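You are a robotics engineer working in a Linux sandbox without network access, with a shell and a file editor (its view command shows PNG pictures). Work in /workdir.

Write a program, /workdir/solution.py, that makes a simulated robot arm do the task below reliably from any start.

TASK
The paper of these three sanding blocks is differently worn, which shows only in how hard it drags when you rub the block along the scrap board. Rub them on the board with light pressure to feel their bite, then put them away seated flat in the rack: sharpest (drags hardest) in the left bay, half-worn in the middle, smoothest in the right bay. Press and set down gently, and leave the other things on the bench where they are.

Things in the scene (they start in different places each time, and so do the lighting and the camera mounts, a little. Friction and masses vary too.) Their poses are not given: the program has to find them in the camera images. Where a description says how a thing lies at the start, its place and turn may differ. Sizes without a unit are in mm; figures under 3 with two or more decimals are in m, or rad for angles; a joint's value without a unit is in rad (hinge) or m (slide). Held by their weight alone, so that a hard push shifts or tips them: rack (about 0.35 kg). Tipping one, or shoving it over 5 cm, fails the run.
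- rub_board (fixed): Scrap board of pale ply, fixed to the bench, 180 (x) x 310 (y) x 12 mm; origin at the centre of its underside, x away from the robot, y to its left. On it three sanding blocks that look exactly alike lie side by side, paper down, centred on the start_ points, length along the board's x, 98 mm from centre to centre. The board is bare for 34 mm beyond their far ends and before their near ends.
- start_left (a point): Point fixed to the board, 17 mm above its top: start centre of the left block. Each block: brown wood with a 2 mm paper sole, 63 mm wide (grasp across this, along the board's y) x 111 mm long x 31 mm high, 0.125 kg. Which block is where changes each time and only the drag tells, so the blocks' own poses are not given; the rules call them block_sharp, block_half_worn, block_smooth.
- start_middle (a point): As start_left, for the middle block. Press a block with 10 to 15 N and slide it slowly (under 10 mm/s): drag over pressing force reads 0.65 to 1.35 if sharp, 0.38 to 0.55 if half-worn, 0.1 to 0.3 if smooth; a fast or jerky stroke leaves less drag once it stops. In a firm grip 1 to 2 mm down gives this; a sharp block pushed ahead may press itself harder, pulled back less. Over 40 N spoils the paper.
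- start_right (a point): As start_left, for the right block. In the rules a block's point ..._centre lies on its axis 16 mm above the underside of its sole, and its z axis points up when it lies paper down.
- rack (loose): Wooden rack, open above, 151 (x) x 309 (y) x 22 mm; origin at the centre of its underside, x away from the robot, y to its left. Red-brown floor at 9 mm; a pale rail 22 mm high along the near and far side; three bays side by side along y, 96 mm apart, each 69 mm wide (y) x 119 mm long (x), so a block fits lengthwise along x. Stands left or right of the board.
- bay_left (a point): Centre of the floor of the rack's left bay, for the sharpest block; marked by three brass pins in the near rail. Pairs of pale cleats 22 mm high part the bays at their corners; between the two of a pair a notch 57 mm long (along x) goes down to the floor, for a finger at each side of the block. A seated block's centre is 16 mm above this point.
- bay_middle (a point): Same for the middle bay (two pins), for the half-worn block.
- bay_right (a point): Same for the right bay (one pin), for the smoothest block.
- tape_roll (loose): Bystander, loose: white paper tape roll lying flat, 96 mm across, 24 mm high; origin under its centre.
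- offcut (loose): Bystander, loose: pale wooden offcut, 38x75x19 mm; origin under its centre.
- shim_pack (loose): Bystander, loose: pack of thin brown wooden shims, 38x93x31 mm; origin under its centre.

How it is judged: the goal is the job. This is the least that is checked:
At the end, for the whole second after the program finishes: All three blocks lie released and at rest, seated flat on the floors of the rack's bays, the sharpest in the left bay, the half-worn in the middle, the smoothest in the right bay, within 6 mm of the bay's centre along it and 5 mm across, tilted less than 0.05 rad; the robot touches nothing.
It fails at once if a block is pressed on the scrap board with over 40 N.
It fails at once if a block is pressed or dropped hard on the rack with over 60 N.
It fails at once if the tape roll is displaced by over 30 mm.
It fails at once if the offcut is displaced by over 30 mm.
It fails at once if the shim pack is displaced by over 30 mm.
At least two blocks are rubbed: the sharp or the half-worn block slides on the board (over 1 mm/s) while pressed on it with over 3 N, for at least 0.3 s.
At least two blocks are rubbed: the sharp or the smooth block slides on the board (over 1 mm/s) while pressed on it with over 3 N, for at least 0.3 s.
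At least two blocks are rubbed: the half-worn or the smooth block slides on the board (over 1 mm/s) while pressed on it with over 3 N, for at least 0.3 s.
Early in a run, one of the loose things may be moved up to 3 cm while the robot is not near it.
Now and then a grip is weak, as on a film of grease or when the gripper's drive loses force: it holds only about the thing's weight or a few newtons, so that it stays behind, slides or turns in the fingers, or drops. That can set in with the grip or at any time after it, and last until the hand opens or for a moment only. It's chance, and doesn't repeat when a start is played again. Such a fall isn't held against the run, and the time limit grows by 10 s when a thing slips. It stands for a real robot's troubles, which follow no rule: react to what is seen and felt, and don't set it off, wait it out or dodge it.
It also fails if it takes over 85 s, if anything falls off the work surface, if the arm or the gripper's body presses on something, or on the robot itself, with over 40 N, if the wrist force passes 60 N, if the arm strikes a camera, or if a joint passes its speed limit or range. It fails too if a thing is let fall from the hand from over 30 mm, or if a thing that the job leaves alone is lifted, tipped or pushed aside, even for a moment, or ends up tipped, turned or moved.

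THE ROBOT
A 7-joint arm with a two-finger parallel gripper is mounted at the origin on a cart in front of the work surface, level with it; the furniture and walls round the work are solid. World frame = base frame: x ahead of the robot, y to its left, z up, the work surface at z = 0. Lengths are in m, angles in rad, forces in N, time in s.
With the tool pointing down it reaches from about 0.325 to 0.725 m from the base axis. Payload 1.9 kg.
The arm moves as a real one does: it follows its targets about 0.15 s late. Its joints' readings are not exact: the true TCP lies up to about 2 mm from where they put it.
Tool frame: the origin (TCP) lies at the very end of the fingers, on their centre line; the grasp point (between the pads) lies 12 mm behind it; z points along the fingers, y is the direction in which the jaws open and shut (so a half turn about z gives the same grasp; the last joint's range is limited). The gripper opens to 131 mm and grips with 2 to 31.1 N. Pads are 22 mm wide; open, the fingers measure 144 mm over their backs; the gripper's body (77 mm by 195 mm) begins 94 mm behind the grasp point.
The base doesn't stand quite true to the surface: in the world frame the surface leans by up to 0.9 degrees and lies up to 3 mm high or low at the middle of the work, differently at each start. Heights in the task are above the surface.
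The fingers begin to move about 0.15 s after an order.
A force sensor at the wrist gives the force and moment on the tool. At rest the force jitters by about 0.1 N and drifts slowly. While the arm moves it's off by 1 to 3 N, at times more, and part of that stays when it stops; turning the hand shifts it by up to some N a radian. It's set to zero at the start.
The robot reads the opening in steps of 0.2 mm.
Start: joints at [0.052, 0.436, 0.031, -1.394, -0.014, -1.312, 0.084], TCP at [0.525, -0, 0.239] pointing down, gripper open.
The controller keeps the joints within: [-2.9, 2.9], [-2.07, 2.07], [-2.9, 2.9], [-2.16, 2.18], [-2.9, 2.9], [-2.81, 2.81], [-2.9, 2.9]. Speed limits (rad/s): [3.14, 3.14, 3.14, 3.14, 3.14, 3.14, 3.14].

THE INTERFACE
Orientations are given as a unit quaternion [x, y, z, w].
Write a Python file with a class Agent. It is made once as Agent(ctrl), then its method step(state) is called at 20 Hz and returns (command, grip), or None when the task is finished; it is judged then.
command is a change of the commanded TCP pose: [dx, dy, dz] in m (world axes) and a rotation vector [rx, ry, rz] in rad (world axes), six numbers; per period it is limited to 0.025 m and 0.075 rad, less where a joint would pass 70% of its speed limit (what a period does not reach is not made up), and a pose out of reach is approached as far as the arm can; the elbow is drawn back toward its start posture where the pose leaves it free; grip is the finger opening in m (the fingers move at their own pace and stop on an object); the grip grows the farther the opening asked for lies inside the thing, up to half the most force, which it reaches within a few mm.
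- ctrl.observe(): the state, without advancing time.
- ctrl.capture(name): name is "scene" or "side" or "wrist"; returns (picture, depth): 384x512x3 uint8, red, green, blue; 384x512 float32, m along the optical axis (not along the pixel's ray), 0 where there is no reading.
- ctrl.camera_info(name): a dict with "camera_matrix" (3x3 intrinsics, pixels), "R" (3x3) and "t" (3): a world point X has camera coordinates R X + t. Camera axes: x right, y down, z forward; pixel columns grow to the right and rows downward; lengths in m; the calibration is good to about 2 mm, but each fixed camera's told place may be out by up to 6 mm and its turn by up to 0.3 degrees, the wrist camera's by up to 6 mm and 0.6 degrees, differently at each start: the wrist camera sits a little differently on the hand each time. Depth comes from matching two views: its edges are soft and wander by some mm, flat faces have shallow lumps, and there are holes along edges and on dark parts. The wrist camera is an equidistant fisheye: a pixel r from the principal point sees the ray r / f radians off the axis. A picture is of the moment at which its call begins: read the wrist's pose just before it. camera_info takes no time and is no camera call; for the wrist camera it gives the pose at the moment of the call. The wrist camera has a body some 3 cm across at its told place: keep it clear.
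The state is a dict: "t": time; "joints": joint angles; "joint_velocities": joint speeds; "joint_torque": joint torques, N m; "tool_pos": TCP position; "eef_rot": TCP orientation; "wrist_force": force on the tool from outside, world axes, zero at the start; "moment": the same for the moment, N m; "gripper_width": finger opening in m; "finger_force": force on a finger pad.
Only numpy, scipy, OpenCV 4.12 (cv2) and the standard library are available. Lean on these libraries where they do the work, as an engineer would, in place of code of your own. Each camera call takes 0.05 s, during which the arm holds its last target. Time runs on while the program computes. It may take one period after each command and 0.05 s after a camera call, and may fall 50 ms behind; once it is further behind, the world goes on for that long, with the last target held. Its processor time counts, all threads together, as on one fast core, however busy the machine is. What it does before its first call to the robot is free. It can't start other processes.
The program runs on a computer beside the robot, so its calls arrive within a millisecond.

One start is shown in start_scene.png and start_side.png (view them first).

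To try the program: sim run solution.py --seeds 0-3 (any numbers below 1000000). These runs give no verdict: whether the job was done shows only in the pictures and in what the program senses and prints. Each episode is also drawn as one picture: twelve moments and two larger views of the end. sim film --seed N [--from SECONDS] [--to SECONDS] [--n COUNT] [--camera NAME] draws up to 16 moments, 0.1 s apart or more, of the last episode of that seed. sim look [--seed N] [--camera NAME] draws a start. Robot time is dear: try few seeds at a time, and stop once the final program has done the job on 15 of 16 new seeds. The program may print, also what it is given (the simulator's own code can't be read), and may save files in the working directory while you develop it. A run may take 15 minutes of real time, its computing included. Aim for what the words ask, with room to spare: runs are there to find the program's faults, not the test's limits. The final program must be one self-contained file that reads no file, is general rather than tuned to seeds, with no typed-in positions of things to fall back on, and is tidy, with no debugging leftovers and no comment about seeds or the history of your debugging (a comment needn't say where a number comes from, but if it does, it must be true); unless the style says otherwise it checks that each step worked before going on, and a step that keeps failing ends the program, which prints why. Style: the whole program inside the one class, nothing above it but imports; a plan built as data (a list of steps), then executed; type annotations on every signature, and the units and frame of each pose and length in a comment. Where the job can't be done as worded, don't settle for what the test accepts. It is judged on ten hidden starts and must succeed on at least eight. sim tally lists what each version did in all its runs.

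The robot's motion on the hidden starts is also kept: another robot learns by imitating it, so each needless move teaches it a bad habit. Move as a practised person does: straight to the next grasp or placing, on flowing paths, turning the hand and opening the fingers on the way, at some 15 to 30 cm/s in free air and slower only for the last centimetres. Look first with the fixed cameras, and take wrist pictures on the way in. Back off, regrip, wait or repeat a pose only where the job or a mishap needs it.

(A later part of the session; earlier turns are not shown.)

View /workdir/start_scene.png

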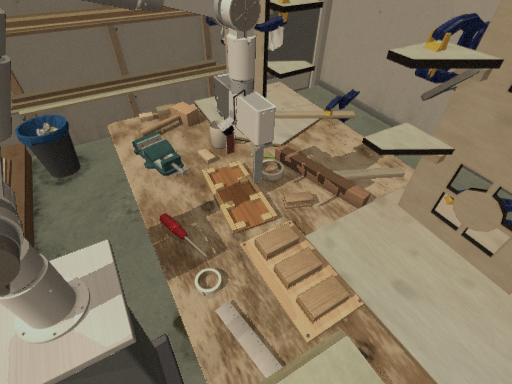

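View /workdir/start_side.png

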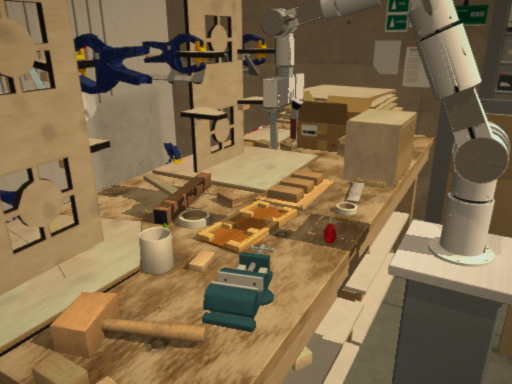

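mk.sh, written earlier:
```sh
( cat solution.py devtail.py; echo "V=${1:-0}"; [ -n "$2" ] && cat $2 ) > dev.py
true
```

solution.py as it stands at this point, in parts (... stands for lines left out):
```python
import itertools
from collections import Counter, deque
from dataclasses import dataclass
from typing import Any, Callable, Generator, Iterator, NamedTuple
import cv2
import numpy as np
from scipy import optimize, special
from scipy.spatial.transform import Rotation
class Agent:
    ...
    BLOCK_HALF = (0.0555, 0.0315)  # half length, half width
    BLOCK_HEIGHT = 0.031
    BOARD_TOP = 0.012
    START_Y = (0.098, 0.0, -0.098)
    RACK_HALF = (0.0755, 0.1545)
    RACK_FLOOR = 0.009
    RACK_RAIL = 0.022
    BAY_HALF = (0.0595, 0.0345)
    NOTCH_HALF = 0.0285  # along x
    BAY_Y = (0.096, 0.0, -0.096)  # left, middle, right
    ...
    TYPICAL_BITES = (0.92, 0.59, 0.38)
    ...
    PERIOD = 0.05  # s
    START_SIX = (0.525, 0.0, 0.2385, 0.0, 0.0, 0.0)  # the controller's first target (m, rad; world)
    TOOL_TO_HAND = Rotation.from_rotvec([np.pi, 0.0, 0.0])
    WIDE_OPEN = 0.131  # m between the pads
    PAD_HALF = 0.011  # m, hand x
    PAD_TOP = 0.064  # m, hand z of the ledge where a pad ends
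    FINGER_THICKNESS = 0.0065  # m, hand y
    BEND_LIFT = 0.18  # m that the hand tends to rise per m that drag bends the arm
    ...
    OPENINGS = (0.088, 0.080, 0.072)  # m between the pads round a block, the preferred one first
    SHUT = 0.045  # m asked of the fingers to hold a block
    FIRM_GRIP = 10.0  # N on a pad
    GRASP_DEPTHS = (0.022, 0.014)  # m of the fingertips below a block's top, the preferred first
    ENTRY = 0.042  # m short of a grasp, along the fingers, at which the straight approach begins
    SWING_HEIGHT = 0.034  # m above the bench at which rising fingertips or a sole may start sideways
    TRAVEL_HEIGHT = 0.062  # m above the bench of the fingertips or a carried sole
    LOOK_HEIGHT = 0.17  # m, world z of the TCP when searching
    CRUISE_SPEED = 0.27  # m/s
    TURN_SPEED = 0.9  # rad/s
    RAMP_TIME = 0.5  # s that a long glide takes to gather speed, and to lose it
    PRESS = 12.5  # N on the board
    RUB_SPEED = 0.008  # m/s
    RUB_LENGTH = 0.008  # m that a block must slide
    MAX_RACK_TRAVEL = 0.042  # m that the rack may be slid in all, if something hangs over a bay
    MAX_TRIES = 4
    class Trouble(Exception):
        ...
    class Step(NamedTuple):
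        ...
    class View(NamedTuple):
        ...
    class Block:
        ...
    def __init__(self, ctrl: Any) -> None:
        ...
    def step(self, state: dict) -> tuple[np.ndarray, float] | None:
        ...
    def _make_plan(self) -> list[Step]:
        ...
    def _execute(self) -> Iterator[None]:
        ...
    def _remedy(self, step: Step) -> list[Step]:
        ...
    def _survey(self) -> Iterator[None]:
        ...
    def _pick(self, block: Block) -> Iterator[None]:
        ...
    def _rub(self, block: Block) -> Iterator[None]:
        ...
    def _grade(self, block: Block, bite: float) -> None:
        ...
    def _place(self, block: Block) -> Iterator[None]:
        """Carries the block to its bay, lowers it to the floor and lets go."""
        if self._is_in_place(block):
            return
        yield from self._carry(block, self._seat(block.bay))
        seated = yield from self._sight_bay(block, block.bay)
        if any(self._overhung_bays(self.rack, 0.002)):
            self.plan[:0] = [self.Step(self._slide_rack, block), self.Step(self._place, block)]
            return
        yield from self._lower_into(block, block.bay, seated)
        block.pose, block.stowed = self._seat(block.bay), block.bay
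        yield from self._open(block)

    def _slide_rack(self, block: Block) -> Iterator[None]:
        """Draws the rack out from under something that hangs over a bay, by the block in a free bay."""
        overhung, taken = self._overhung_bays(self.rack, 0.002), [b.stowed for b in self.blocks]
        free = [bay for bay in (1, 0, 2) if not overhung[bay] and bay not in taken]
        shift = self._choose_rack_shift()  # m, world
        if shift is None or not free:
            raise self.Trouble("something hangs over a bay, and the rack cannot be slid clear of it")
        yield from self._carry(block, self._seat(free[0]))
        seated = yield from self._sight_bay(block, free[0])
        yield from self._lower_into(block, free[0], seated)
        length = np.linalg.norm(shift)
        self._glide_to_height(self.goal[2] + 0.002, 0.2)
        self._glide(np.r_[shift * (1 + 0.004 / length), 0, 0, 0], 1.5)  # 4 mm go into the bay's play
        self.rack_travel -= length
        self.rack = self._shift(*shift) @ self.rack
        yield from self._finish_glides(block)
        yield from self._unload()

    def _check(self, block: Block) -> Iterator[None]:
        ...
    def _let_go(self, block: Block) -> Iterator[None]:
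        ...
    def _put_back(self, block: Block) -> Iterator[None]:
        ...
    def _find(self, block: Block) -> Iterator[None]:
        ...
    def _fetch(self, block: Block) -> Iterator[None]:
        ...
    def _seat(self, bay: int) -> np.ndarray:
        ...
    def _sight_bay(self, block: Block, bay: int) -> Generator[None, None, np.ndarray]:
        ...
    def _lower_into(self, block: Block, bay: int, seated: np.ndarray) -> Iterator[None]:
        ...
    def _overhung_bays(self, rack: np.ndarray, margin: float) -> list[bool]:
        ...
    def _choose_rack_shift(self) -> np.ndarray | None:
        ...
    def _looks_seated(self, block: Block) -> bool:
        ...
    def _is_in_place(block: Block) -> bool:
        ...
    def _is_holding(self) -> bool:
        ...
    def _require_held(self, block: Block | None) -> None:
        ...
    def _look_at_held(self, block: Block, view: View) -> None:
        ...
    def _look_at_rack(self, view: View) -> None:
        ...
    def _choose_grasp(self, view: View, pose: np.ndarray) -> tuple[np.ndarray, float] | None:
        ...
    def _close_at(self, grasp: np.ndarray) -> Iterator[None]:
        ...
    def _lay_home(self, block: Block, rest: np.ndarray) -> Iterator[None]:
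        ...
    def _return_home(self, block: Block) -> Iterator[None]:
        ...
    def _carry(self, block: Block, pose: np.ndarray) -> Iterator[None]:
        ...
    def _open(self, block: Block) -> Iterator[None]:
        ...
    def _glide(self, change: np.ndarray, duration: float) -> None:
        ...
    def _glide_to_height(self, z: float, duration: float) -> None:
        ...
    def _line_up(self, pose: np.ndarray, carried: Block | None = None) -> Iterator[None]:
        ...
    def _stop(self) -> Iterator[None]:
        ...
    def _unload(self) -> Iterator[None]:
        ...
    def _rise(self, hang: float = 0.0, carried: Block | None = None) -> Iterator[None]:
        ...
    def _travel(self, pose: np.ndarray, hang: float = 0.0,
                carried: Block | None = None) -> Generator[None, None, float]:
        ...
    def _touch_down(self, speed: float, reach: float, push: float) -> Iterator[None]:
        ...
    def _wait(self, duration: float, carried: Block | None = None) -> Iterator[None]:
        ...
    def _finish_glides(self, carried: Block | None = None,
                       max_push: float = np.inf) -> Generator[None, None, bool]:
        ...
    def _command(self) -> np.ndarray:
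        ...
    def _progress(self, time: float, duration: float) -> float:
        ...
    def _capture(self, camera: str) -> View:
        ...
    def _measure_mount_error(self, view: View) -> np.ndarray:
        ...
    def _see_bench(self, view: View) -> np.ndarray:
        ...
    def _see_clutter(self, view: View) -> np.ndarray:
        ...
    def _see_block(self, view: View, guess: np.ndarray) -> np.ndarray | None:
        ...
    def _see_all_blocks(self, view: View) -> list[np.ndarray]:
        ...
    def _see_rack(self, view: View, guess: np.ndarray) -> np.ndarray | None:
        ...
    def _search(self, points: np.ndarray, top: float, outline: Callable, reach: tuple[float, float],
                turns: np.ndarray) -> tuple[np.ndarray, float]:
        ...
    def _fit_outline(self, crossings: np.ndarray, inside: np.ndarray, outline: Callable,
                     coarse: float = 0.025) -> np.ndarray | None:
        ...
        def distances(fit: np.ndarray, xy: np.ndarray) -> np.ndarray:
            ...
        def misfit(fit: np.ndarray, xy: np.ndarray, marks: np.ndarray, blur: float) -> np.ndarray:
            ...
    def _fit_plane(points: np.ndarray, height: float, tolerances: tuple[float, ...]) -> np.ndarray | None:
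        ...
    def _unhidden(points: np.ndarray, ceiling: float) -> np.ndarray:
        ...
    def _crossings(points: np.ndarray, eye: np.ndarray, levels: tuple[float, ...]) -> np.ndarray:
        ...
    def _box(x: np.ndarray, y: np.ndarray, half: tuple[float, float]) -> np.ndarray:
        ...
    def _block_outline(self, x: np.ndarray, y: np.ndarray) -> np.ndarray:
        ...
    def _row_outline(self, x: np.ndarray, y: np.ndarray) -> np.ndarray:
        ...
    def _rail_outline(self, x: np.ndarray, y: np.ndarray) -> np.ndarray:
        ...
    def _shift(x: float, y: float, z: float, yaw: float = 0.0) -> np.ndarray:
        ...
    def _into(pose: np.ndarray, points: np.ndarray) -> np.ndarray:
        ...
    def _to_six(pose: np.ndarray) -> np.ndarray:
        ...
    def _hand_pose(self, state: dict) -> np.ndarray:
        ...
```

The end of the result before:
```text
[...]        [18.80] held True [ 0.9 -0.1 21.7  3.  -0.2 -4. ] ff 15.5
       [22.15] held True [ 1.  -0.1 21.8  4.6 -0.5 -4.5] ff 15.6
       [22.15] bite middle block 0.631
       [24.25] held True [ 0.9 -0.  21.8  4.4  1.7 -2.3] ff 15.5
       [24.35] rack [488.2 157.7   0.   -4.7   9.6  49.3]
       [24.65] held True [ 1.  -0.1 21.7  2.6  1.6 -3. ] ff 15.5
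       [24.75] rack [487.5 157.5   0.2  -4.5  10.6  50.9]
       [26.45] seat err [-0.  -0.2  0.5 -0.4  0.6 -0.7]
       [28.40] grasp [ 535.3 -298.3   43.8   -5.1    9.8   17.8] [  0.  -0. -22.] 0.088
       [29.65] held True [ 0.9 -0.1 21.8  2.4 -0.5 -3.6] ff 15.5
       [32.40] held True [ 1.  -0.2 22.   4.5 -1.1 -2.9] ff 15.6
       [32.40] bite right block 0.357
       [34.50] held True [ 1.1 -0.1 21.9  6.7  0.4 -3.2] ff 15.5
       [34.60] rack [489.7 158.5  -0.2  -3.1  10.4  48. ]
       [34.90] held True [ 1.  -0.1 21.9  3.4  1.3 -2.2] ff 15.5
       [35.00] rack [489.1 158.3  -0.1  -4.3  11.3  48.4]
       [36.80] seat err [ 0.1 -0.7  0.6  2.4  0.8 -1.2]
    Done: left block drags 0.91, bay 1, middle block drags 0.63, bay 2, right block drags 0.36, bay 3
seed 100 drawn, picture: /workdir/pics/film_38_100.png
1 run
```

```bash
cd /workdir; python3 - <<'E'
s=open('solution.py').read()
def R(a,b):
    global s
    assert s.count(a)==1,(s.count(a),a)
    s=s.replace(a,b)
R("""        if any(self._overhung_bays(self.rack, 0.002)):
""","""        rack_is_empty = all(b.stowed is None for b in self.blocks)
        if rack_is_empty and any(self._overhung_bays(self.rack, 0.002)) and self._choose_rack_shift() is not None:
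""")
R("""        overhung, taken = self._overhung_bays(self.rack, 0.002), [b.stowed for b in self.blocks]
        free = [bay for bay in (1, 0, 2) if not overhung[bay] and bay not in taken]
""","""        overhung = self._overhung_bays(self.rack, 0.002)
        free = [bay for bay in (1, 0, 2) if not overhung[bay]]  # the middle one draws it straightest
""")
R("Draws the rack out from under something that hangs over a bay, by the block in a free bay.","Draws the empty rack out from under something that hangs over it, by the block in a bay.")
R("""        rack_is_empty = all(b.stowed is None for b in self.blocks)
        if rack_is_empty and any(self._overhung_bays(self.rack, 0.002)) and self._choose_rack_shift() is not None:
""","""        if (all(b.stowed is None for b in self.blocks) and any(self._overhung_bays(self.rack, 0.002))
                and self._choose_rack_shift() is not None):
""")
R("""            self.plan[:0] = [self.Step(self._slide_rack""","""            print("Something hangs over a bay; sliding the rack clear of it first")
            self.plan[:0] = [self.Step(self._slide_rack""")
open('solution.py','w').write(s)
E
sim run solution.py --seeds 200-207
```

```text
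seed 200: ran (33.0 s)
  peaks (forces smoothed over 0.04 s; joint_speed as a share of its limit): {'wrist_N': 20.32, 'joint_speed': 0.19}
  printed:
    Done: left block drags 0.39, bay 3, middle block drags 0.66, bay 2, right block drags 1.03, bay 1
seed 201: ran (39.25 s)
  peaks (forces smoothed over 0.04 s; joint_speed as a share of its limit): {'wrist_N': 18.98, 'joint_speed': 0.19}
  printed:
    13.1 s, 'rub middle block': the block slides in the fingers or will not be rubbed; trying again
    16.3 s, 'rub middle block': the block slides in the fingers or will not be rubbed; trying again
    Done: left block drags 0.34, bay 3, middle block drags 0.84, bay 1, right block drags 0.51, bay 2
seed 202: ran (34.15 s)
  peaks (forces smoothed over 0.04 s; joint_speed as a share of its limit): {'wrist_N': 17.32, 'joint_speed': 0.21}
  printed:
    Done: left block drags 0.93, bay 1, middle block drags 0.56, bay 2, right block drags 0.37, bay 3
seed 203: ran (34.25 s)
  peaks (forces smoothed over 0.04 s; joint_speed as a share of its limit): {'wrist_N': 19.89, 'joint_speed': 0.15}
  printed:
    Done: left block drags 0.95, bay 1, middle block drags 0.38, bay 3, right block drags 0.60, bay 2
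seed 204: ran (34.55 s)
  peaks (forces smoothed over 0.04 s; joint_speed as a share of its limit): {'wrist_N': 18.57, 'joint_speed': 0.24}
  printed:
    Done: left block drags 0.62, bay 2, middle block drags 0.37, bay 3, right block drags 0.94, bay 1
seed 205: ran (32.5 s)
  peaks (forces smoothed over 0.04 s; joint_speed as a share of its limit): {'wrist_N': 19.75, 'joint_speed': 0.19}
  printed:
    Done: left block drags 0.35, bay 3, middle block drags 0.83, bay 1, right block drags 0.55, bay 2
seed 206: ran (33.45 s)
  peaks (forces smoothed over 0.04 s; joint_speed as a share of its limit): {'wrist_N': 18.53, 'joint_speed': 0.16}
  printed:
    Done: left block drags 0.34, bay 3, middle block drags 0.55, bay 2, right block drags 0.84, bay 1
seed 207: ran (34.2 s)
  peaks (forces smoothed over 0.04 s; joint_speed as a share of its limit): {'wrist_N': 18.65, 'joint_speed': 0.21}
  printed:
    Done: left block drags 0.94, bay 1, middle block drags 0.61, bay 2, right block drags 0.38, bay 3
seed 200 drawn, picture: /workdir/pics/film_46_200.png
seed 201 drawn, picture: /workdir/pics/film_46_201.png
seed 202 drawn, picture: /workdir/pics/film_46_202.png
seed 203 drawn, picture: /workdir/pics/film_46_203.png
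seed 204 drawn, picture: /workdir/pics/film_46_204.png
seed 205 drawn, picture: /workdir/pics/film_46_205.png
seed 206 drawn, picture: /workdir/pics/film_46_206.png
seed 207 drawn, picture: /workdir/pics/film_46_207.png
8 run
```

```bash
cd /workdir; sim run solution.py --seeds 208-215; python3 - <<'E'
import cv2,glob,numpy as np
ims=[]
for s in range(200,216):
    im=cv2.imread(sorted(glob.glob(f'pics/film_*_{s}.png'))[-1])
    t=np.hstack([cv2.resize(im[:225,:300],(400,300)),cv2.resize(im[450:675,900:],(400,300)),cv2.resize(im[675:,:600],(400,300))]);cv2.putText(t,str(s),(810,290),0,.8,(0,255,255),2);ims.append(t)
for n,k in (('a',0),('b',8)): cv2.imwrite(n+'.png',np.vstack([np.hstack(ims[k+i:k+i+2]) for i in range(0,8,2)]))
E
```

View /workdir/a.png

View /workdir/b.png

```text
seed 208: ran (40.15 s)
  peaks (forces smoothed over 0.04 s; joint_speed as a share of its limit): {'wrist_N': 20.49, 'joint_speed': 0.2}
  printed:
    15.7 s, 'rub middle block': the block slid in the fingers while it was rubbed; trying again
    Done: left block drags 0.40, bay 3, middle block drags 0.89, bay 1, right block drags 0.64, bay 2
seed 209: ran (36.75 s)
  peaks (forces smoothed over 0.04 s; joint_speed as a share of its limit): {'wrist_N': 19.98, 'joint_speed': 0.17}
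  printed:
    24.6 s, 'rub right block': the block slides in the fingers or will not be rubbed; trying again
    Done: left block drags 0.38, bay 3, middle block drags 0.92, bay 1, right block drags 0.56, bay 2
seed 210: ran (35.0 s)
  peaks (forces smoothed over 0.04 s; joint_speed as a share of its limit): {'wrist_N': 20.01, 'joint_speed': 0.19}
  printed:
    Done: left block drags 0.54, bay 2, middle block drags 0.95, bay 1, right block drags 0.36, bay 3
seed 211: ran (39.55 s, 0.1 s of it while the program computed)
  peaks (forces smoothed over 0.04 s; joint_speed as a share of its limit): {'wrist_N': 19.68, 'joint_speed': 0.17}
  printed:
    27.4 s, 'rub left block': the block slid in the fingers while it was rubbed; trying again
    Done: left block drags 0.58, bay 2, middle block drags 0.98, bay 1, right block drags 0.34, bay 3
seed 212: ran (39.85 s)
  peaks (forces smoothed over 0.04 s; joint_speed as a share of its limit): {'wrist_N': 20.15, 'joint_speed': 0.17}
  printed:
    23.2 s, 'rub right block': the block slides in the fingers or will not be rubbed; trying again
    26.4 s, 'rub right block': the block slides in the fingers or will not be rubbed; trying again
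    Done: left block drags 0.60, bay 2, middle block drags 0.36, bay 3, right block drags 0.91, bay 1
seed 213: ran (33.35 s)
  peaks (forces smoothed over 0.04 s; joint_speed as a share of its limit): {'wrist_N': 18.69, 'joint_speed': 0.18}
  printed:
    Done: left block drags 0.41, bay 3, middle block drags 1.01, bay 1, right block drags 0.65, bay 2
seed 214: ran (42.6 s)
  peaks (forces smoothed over 0.04 s; joint_speed as a share of its limit): {'wrist_N': 19.93, 'joint_speed': 0.19}
  printed:
    24.6 s, 'rub left block': the block slides in the fingers or will not be rubbed; trying again
    30.4 s, 'rub left block': the block slid in the fingers while it was rubbed; trying again
    Done: left block drags 0.57, bay 2, middle block drags 0.37, bay 3, right block drags 0.96, bay 1
seed 215: ran (39.3 s)
  peaks (forces smoothed over 0.04 s; joint_speed as a share of its limit): {'wrist_N': 19.53, 'joint_speed': 0.16}
  printed:
    17.3 s, 'rub middle block': the block slid in the fingers while it was rubbed; trying again
    Done: left block drags 0.94, bay 1, middle block drags 0.60, bay 2, right block drags 0.36, bay 3
seed 208 drawn, picture: /workdir/pics/film_54_208.png
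seed 209 drawn, picture: /workdir/pics/film_54_209.png
seed 210 drawn, picture: /workdir/pics/film_54_210.png
seed 211 drawn, picture: /workdir/pics/film_54_211.png
seed 212 drawn, picture: /workdir/pics/film_54_212.png
seed 213 drawn, picture: /workdir/pics/film_54_213.png
seed 214 drawn, picture: /workdir/pics/film_54_214.png
seed 215 drawn, picture: /workdir/pics/film_54_215.png
8 run
```

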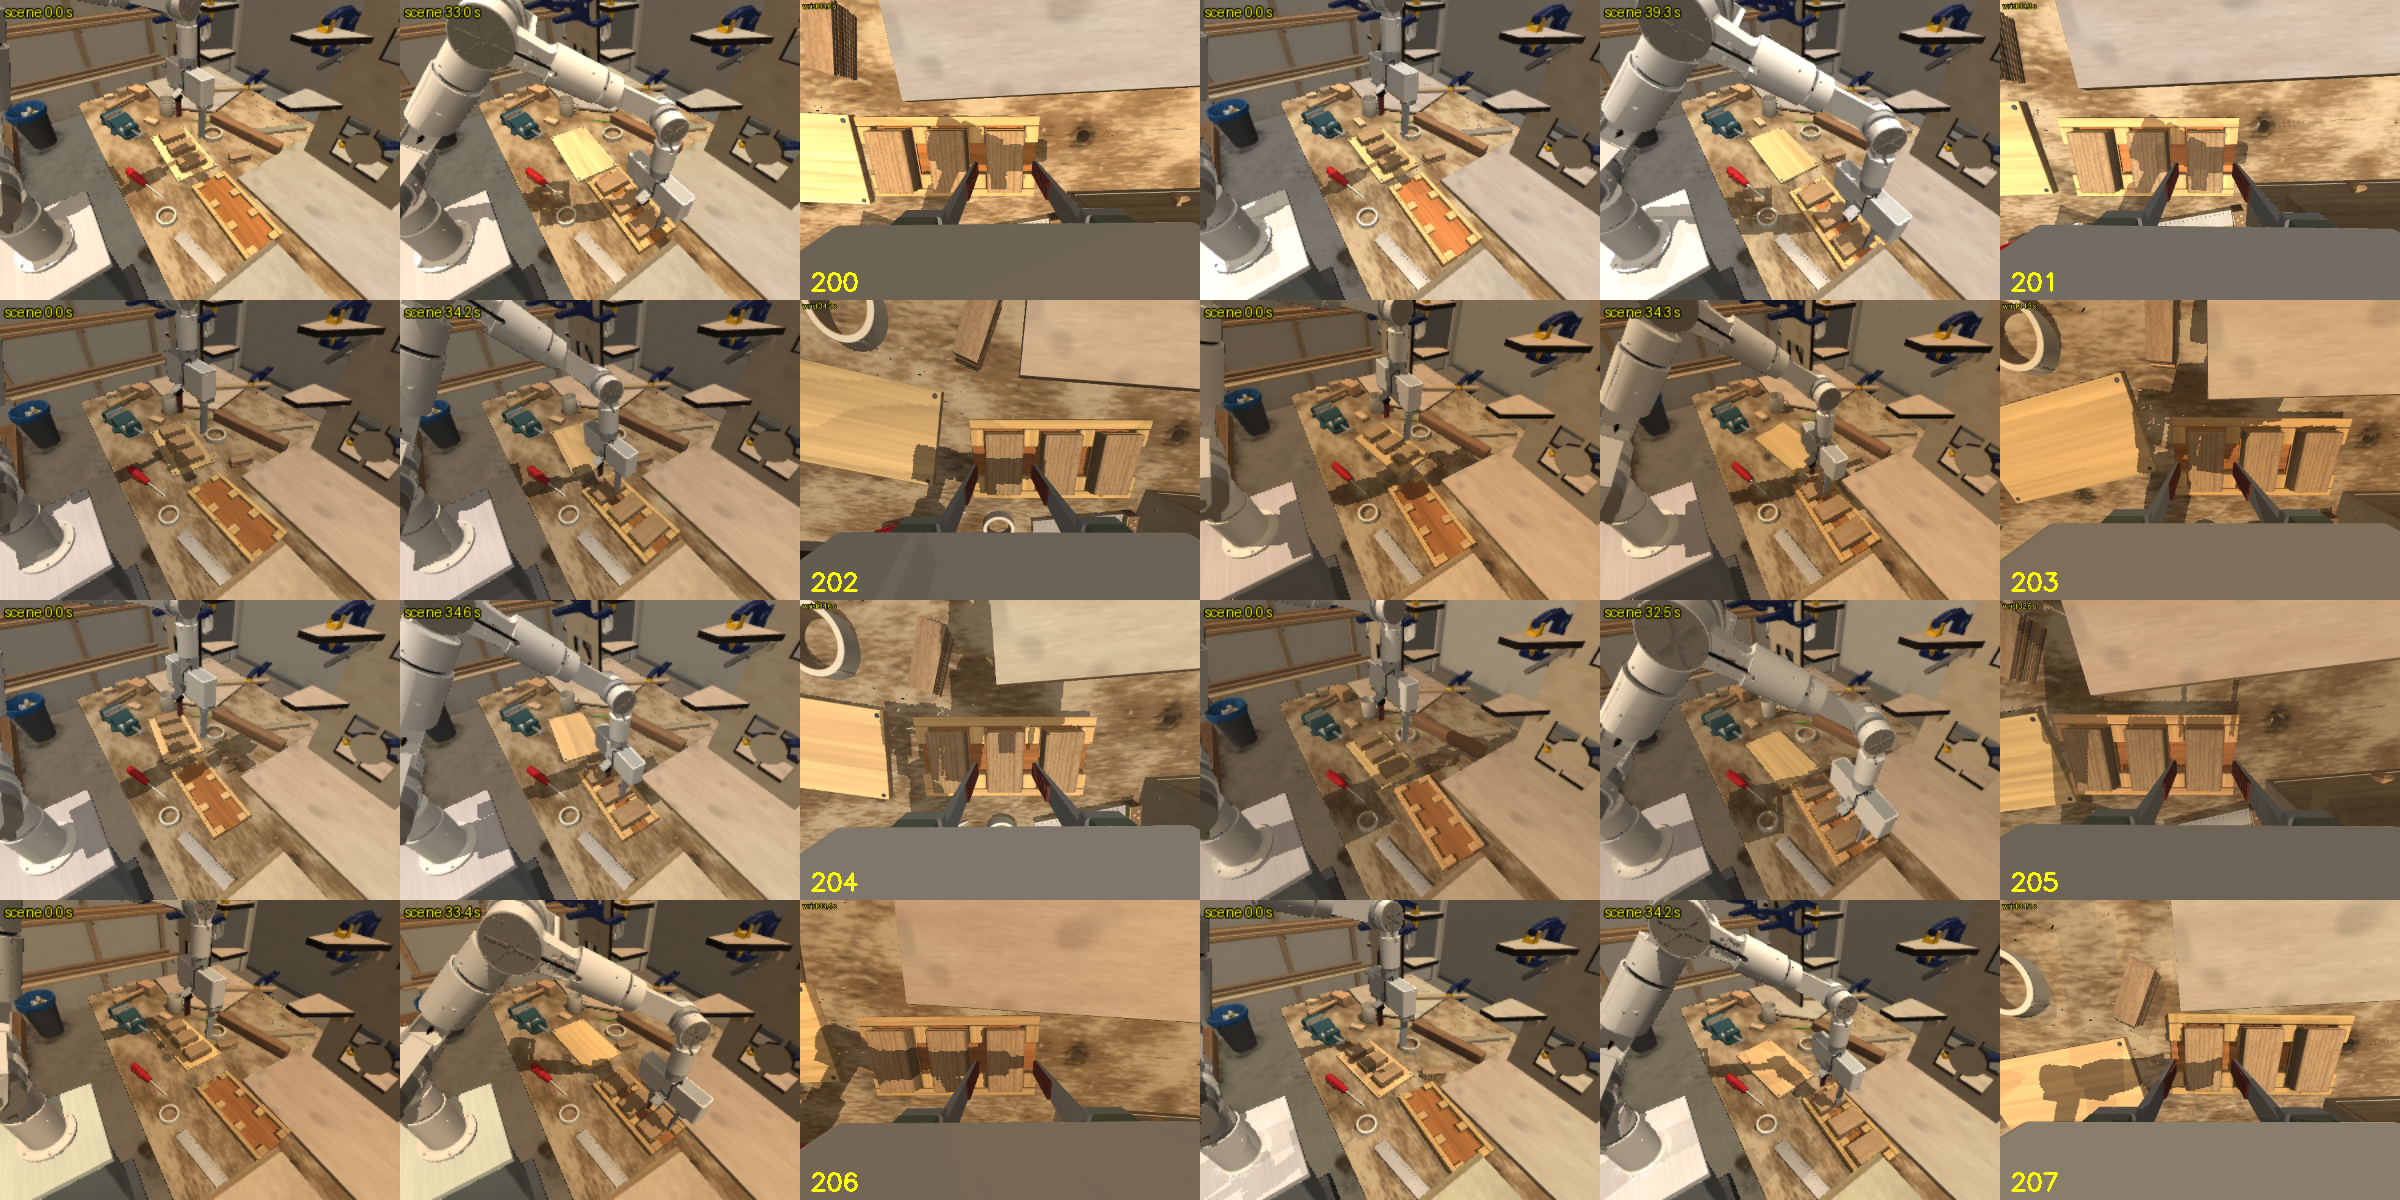

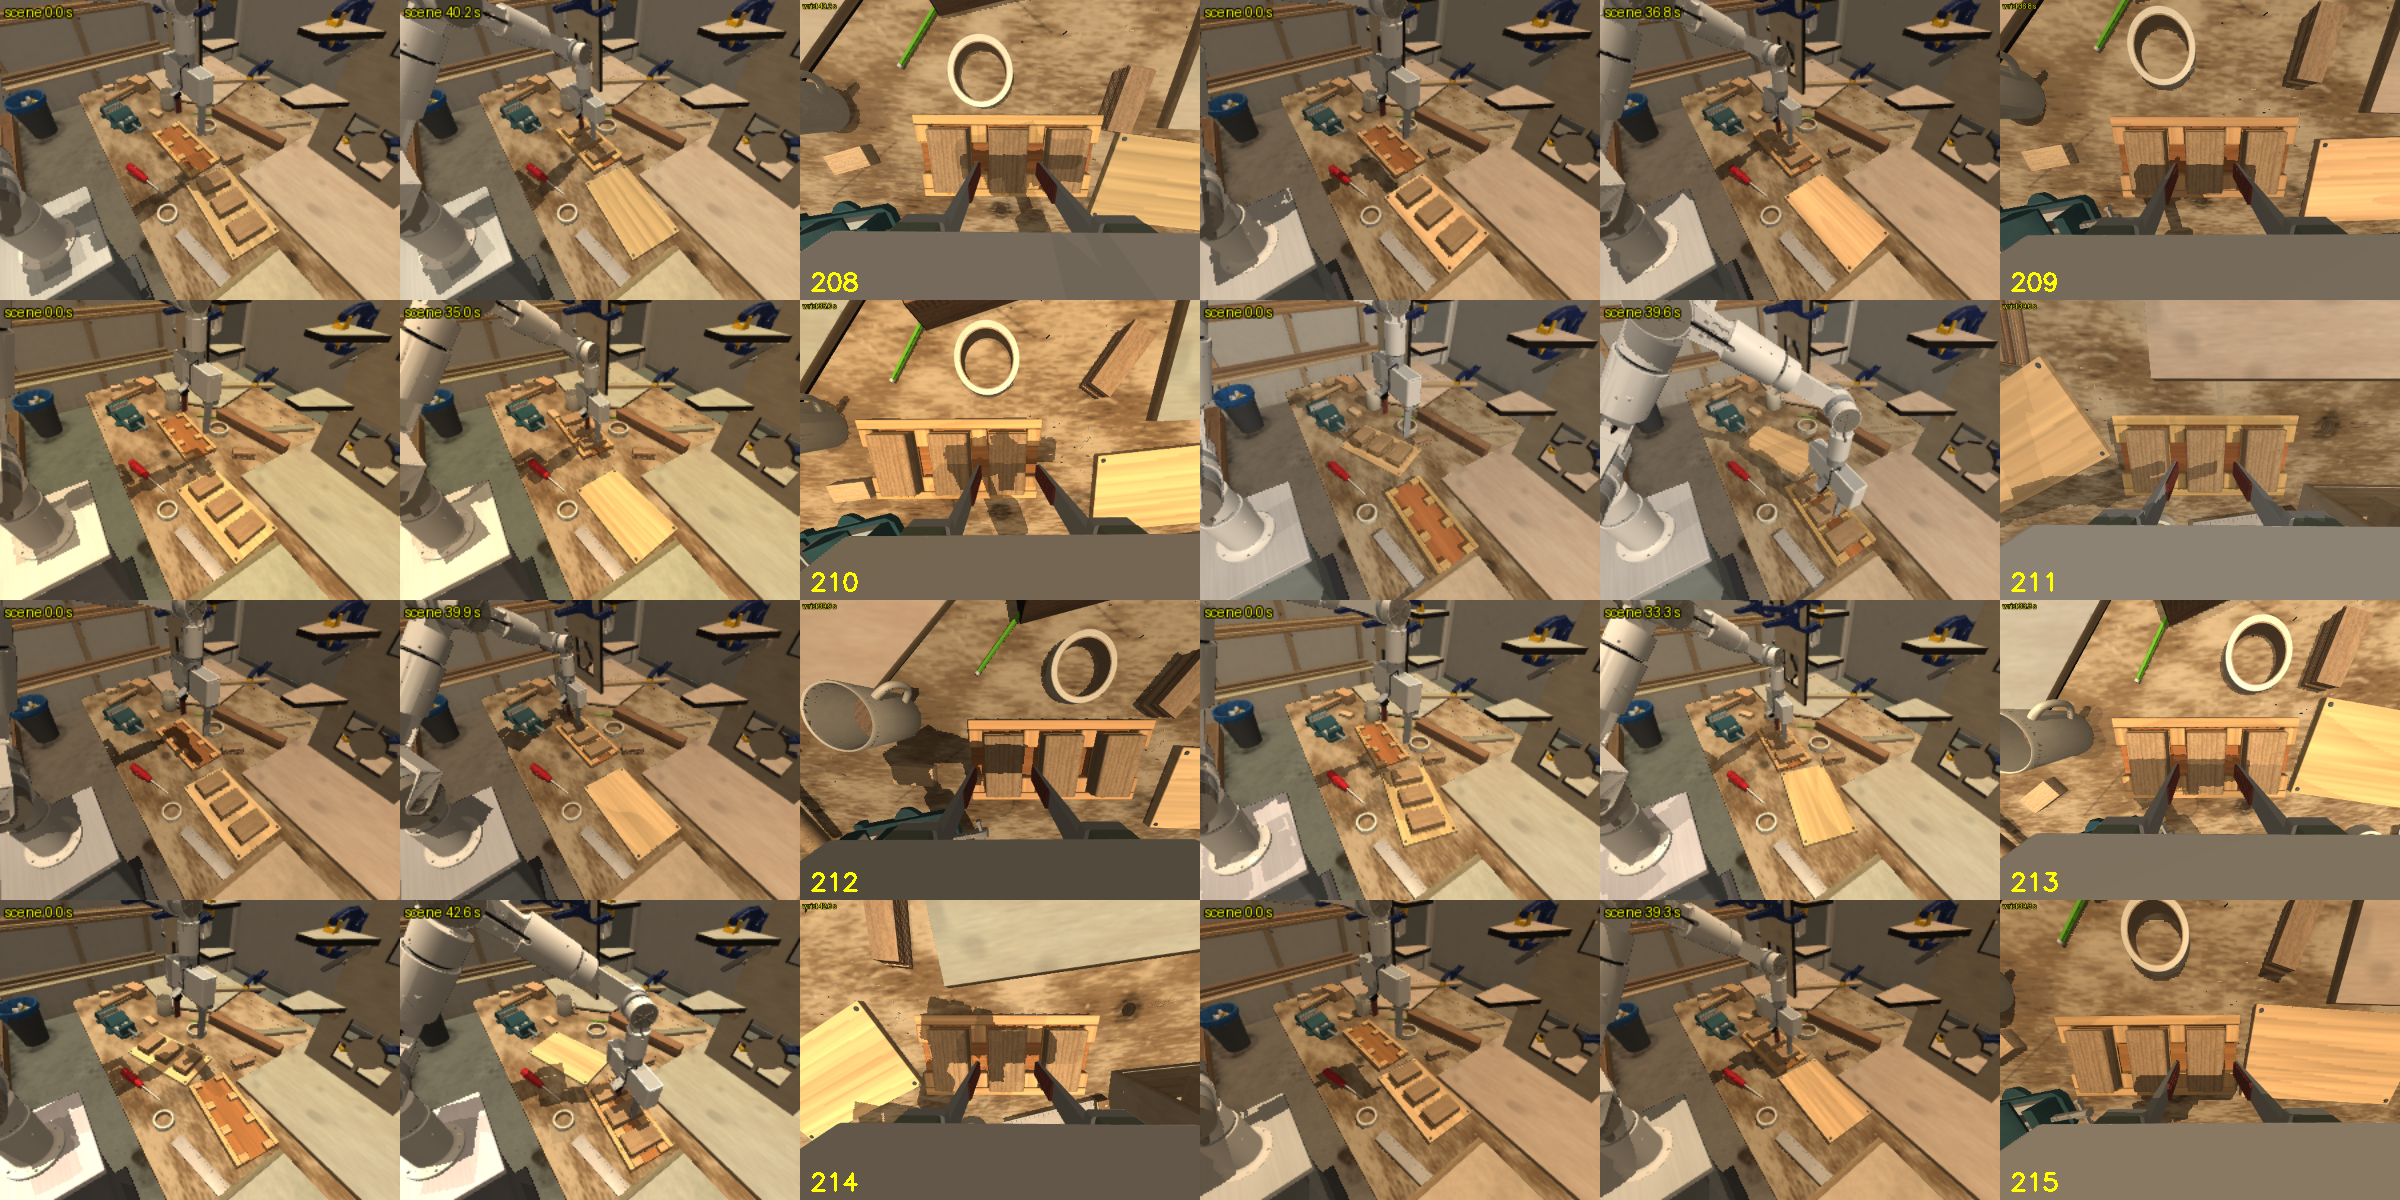

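```bash
cd /workdir; sim run solution.py --seeds 100; sim tally | tail -15; python3 - <<'E'
import ast
t=ast.parse(open('solution.py').read());print([type(n).__name__ for n in t.body])
print([f.name for f in ast.walk(t) if isinstance(f,ast.FunctionDef) and (f.returns is None or any(a.annotation is None and a.arg!='self' for a in f.args.args))])
E
grep -n -i "seed\|debug" solution.py; wc -l solution.py; rm -rf d __pycache__ t?.py v.py probe*.py inj*.py exp.py dev*.py off.py lg.py mk.sh o.txt [abc].png; ls
```

```text
seed 100: ran (38.4 s)
  peaks (forces smoothed over 0.04 s; joint_speed as a share of its limit): {'wrist_N': 18.86, 'joint_speed': 0.17}
  printed:
    Something hangs over a bay; sliding the rack clear of it first
    Done: left block drags 0.91, bay 1, middle block drags 0.63, bay 2, right block drags 0.36, bay 3
seed 100 drawn, picture: /workdir/pics/film_55_100.png
1 run
version 1, probe.py: 6 runs, on seeds 0-5; peak wrist force 0 N, highest fall 0 mm, largest shift of a thing to be left alone 0 mm
version 2, probe2.py: 1 runs, on seeds 1; peak wrist force 28 N, highest fall 0 mm, largest shift of a thing to be left alone 0 mm
version 3, dev.py: 1 runs, on seeds 1; peak wrist force 19 N, highest fall 0 mm, largest shift of a thing to be left alone 0 mm
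version 4, dev.py: 4 runs, on seeds 1-4; peak wrist force 22 N, highest fall 0 mm, largest shift of a thing to be left alone 0 mm
version 5, dev.py: 6 runs, on seeds 2-7; peak wrist force 21 N, highest fall 0 mm, largest shift of a thing to be left alone 0 mm
version 6, dev.py: 4 runs, on seeds 8-11; peak wrist force 19 N, highest fall 34 mm, largest shift of a thing to be left alone 0 mm
version 7, dev.py: 4 runs, on seeds 11-14; peak wrist force 21 N, highest fall 23 mm, largest shift of a thing to be left alone 0 mm
version 8, dev.py: 2 runs, on seeds 3-4; peak wrist force 20 N, highest fall 0 mm, largest shift of a thing to be left alone 0 mm
version 9, solution.py: 8 runs, on seeds 100-107; peak wrist force 21 N, highest fall 0 mm, largest shift of a thing to be left alone 0 mm
version 10, dev.py: 1 runs, on seeds 100; peak wrist force 19 N, highest fall 0 mm, largest shift of a thing to be left alone 0 mm
version 11, dev.py: 1 runs, on seeds 100; peak wrist force 19 N, highest fall 0 mm, largest shift of a thing to be left alone 0 mm
version 12, solution.py as it stands: 17 runs, on seeds 100,200-215; peak wrist force 20 N, highest fall 0 mm, largest shift of a thing to be left alone 0 mm
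['Import', 'ImportFrom', 'ImportFrom', 'ImportFrom', 'Import', 'Import', 'ImportFrom', 'ImportFrom', 'ClassDef']
[]
693:            seed = self._shift(*view.points[row, column])
694:            patch = self._into(seed, view.points[max(row - 4, 0):row + 5, max(column - 4, 0):column + 5])
698:            pose = seed @ plane
858 solution.py
pics
solution.py
start_scene.png
start_side.png
```

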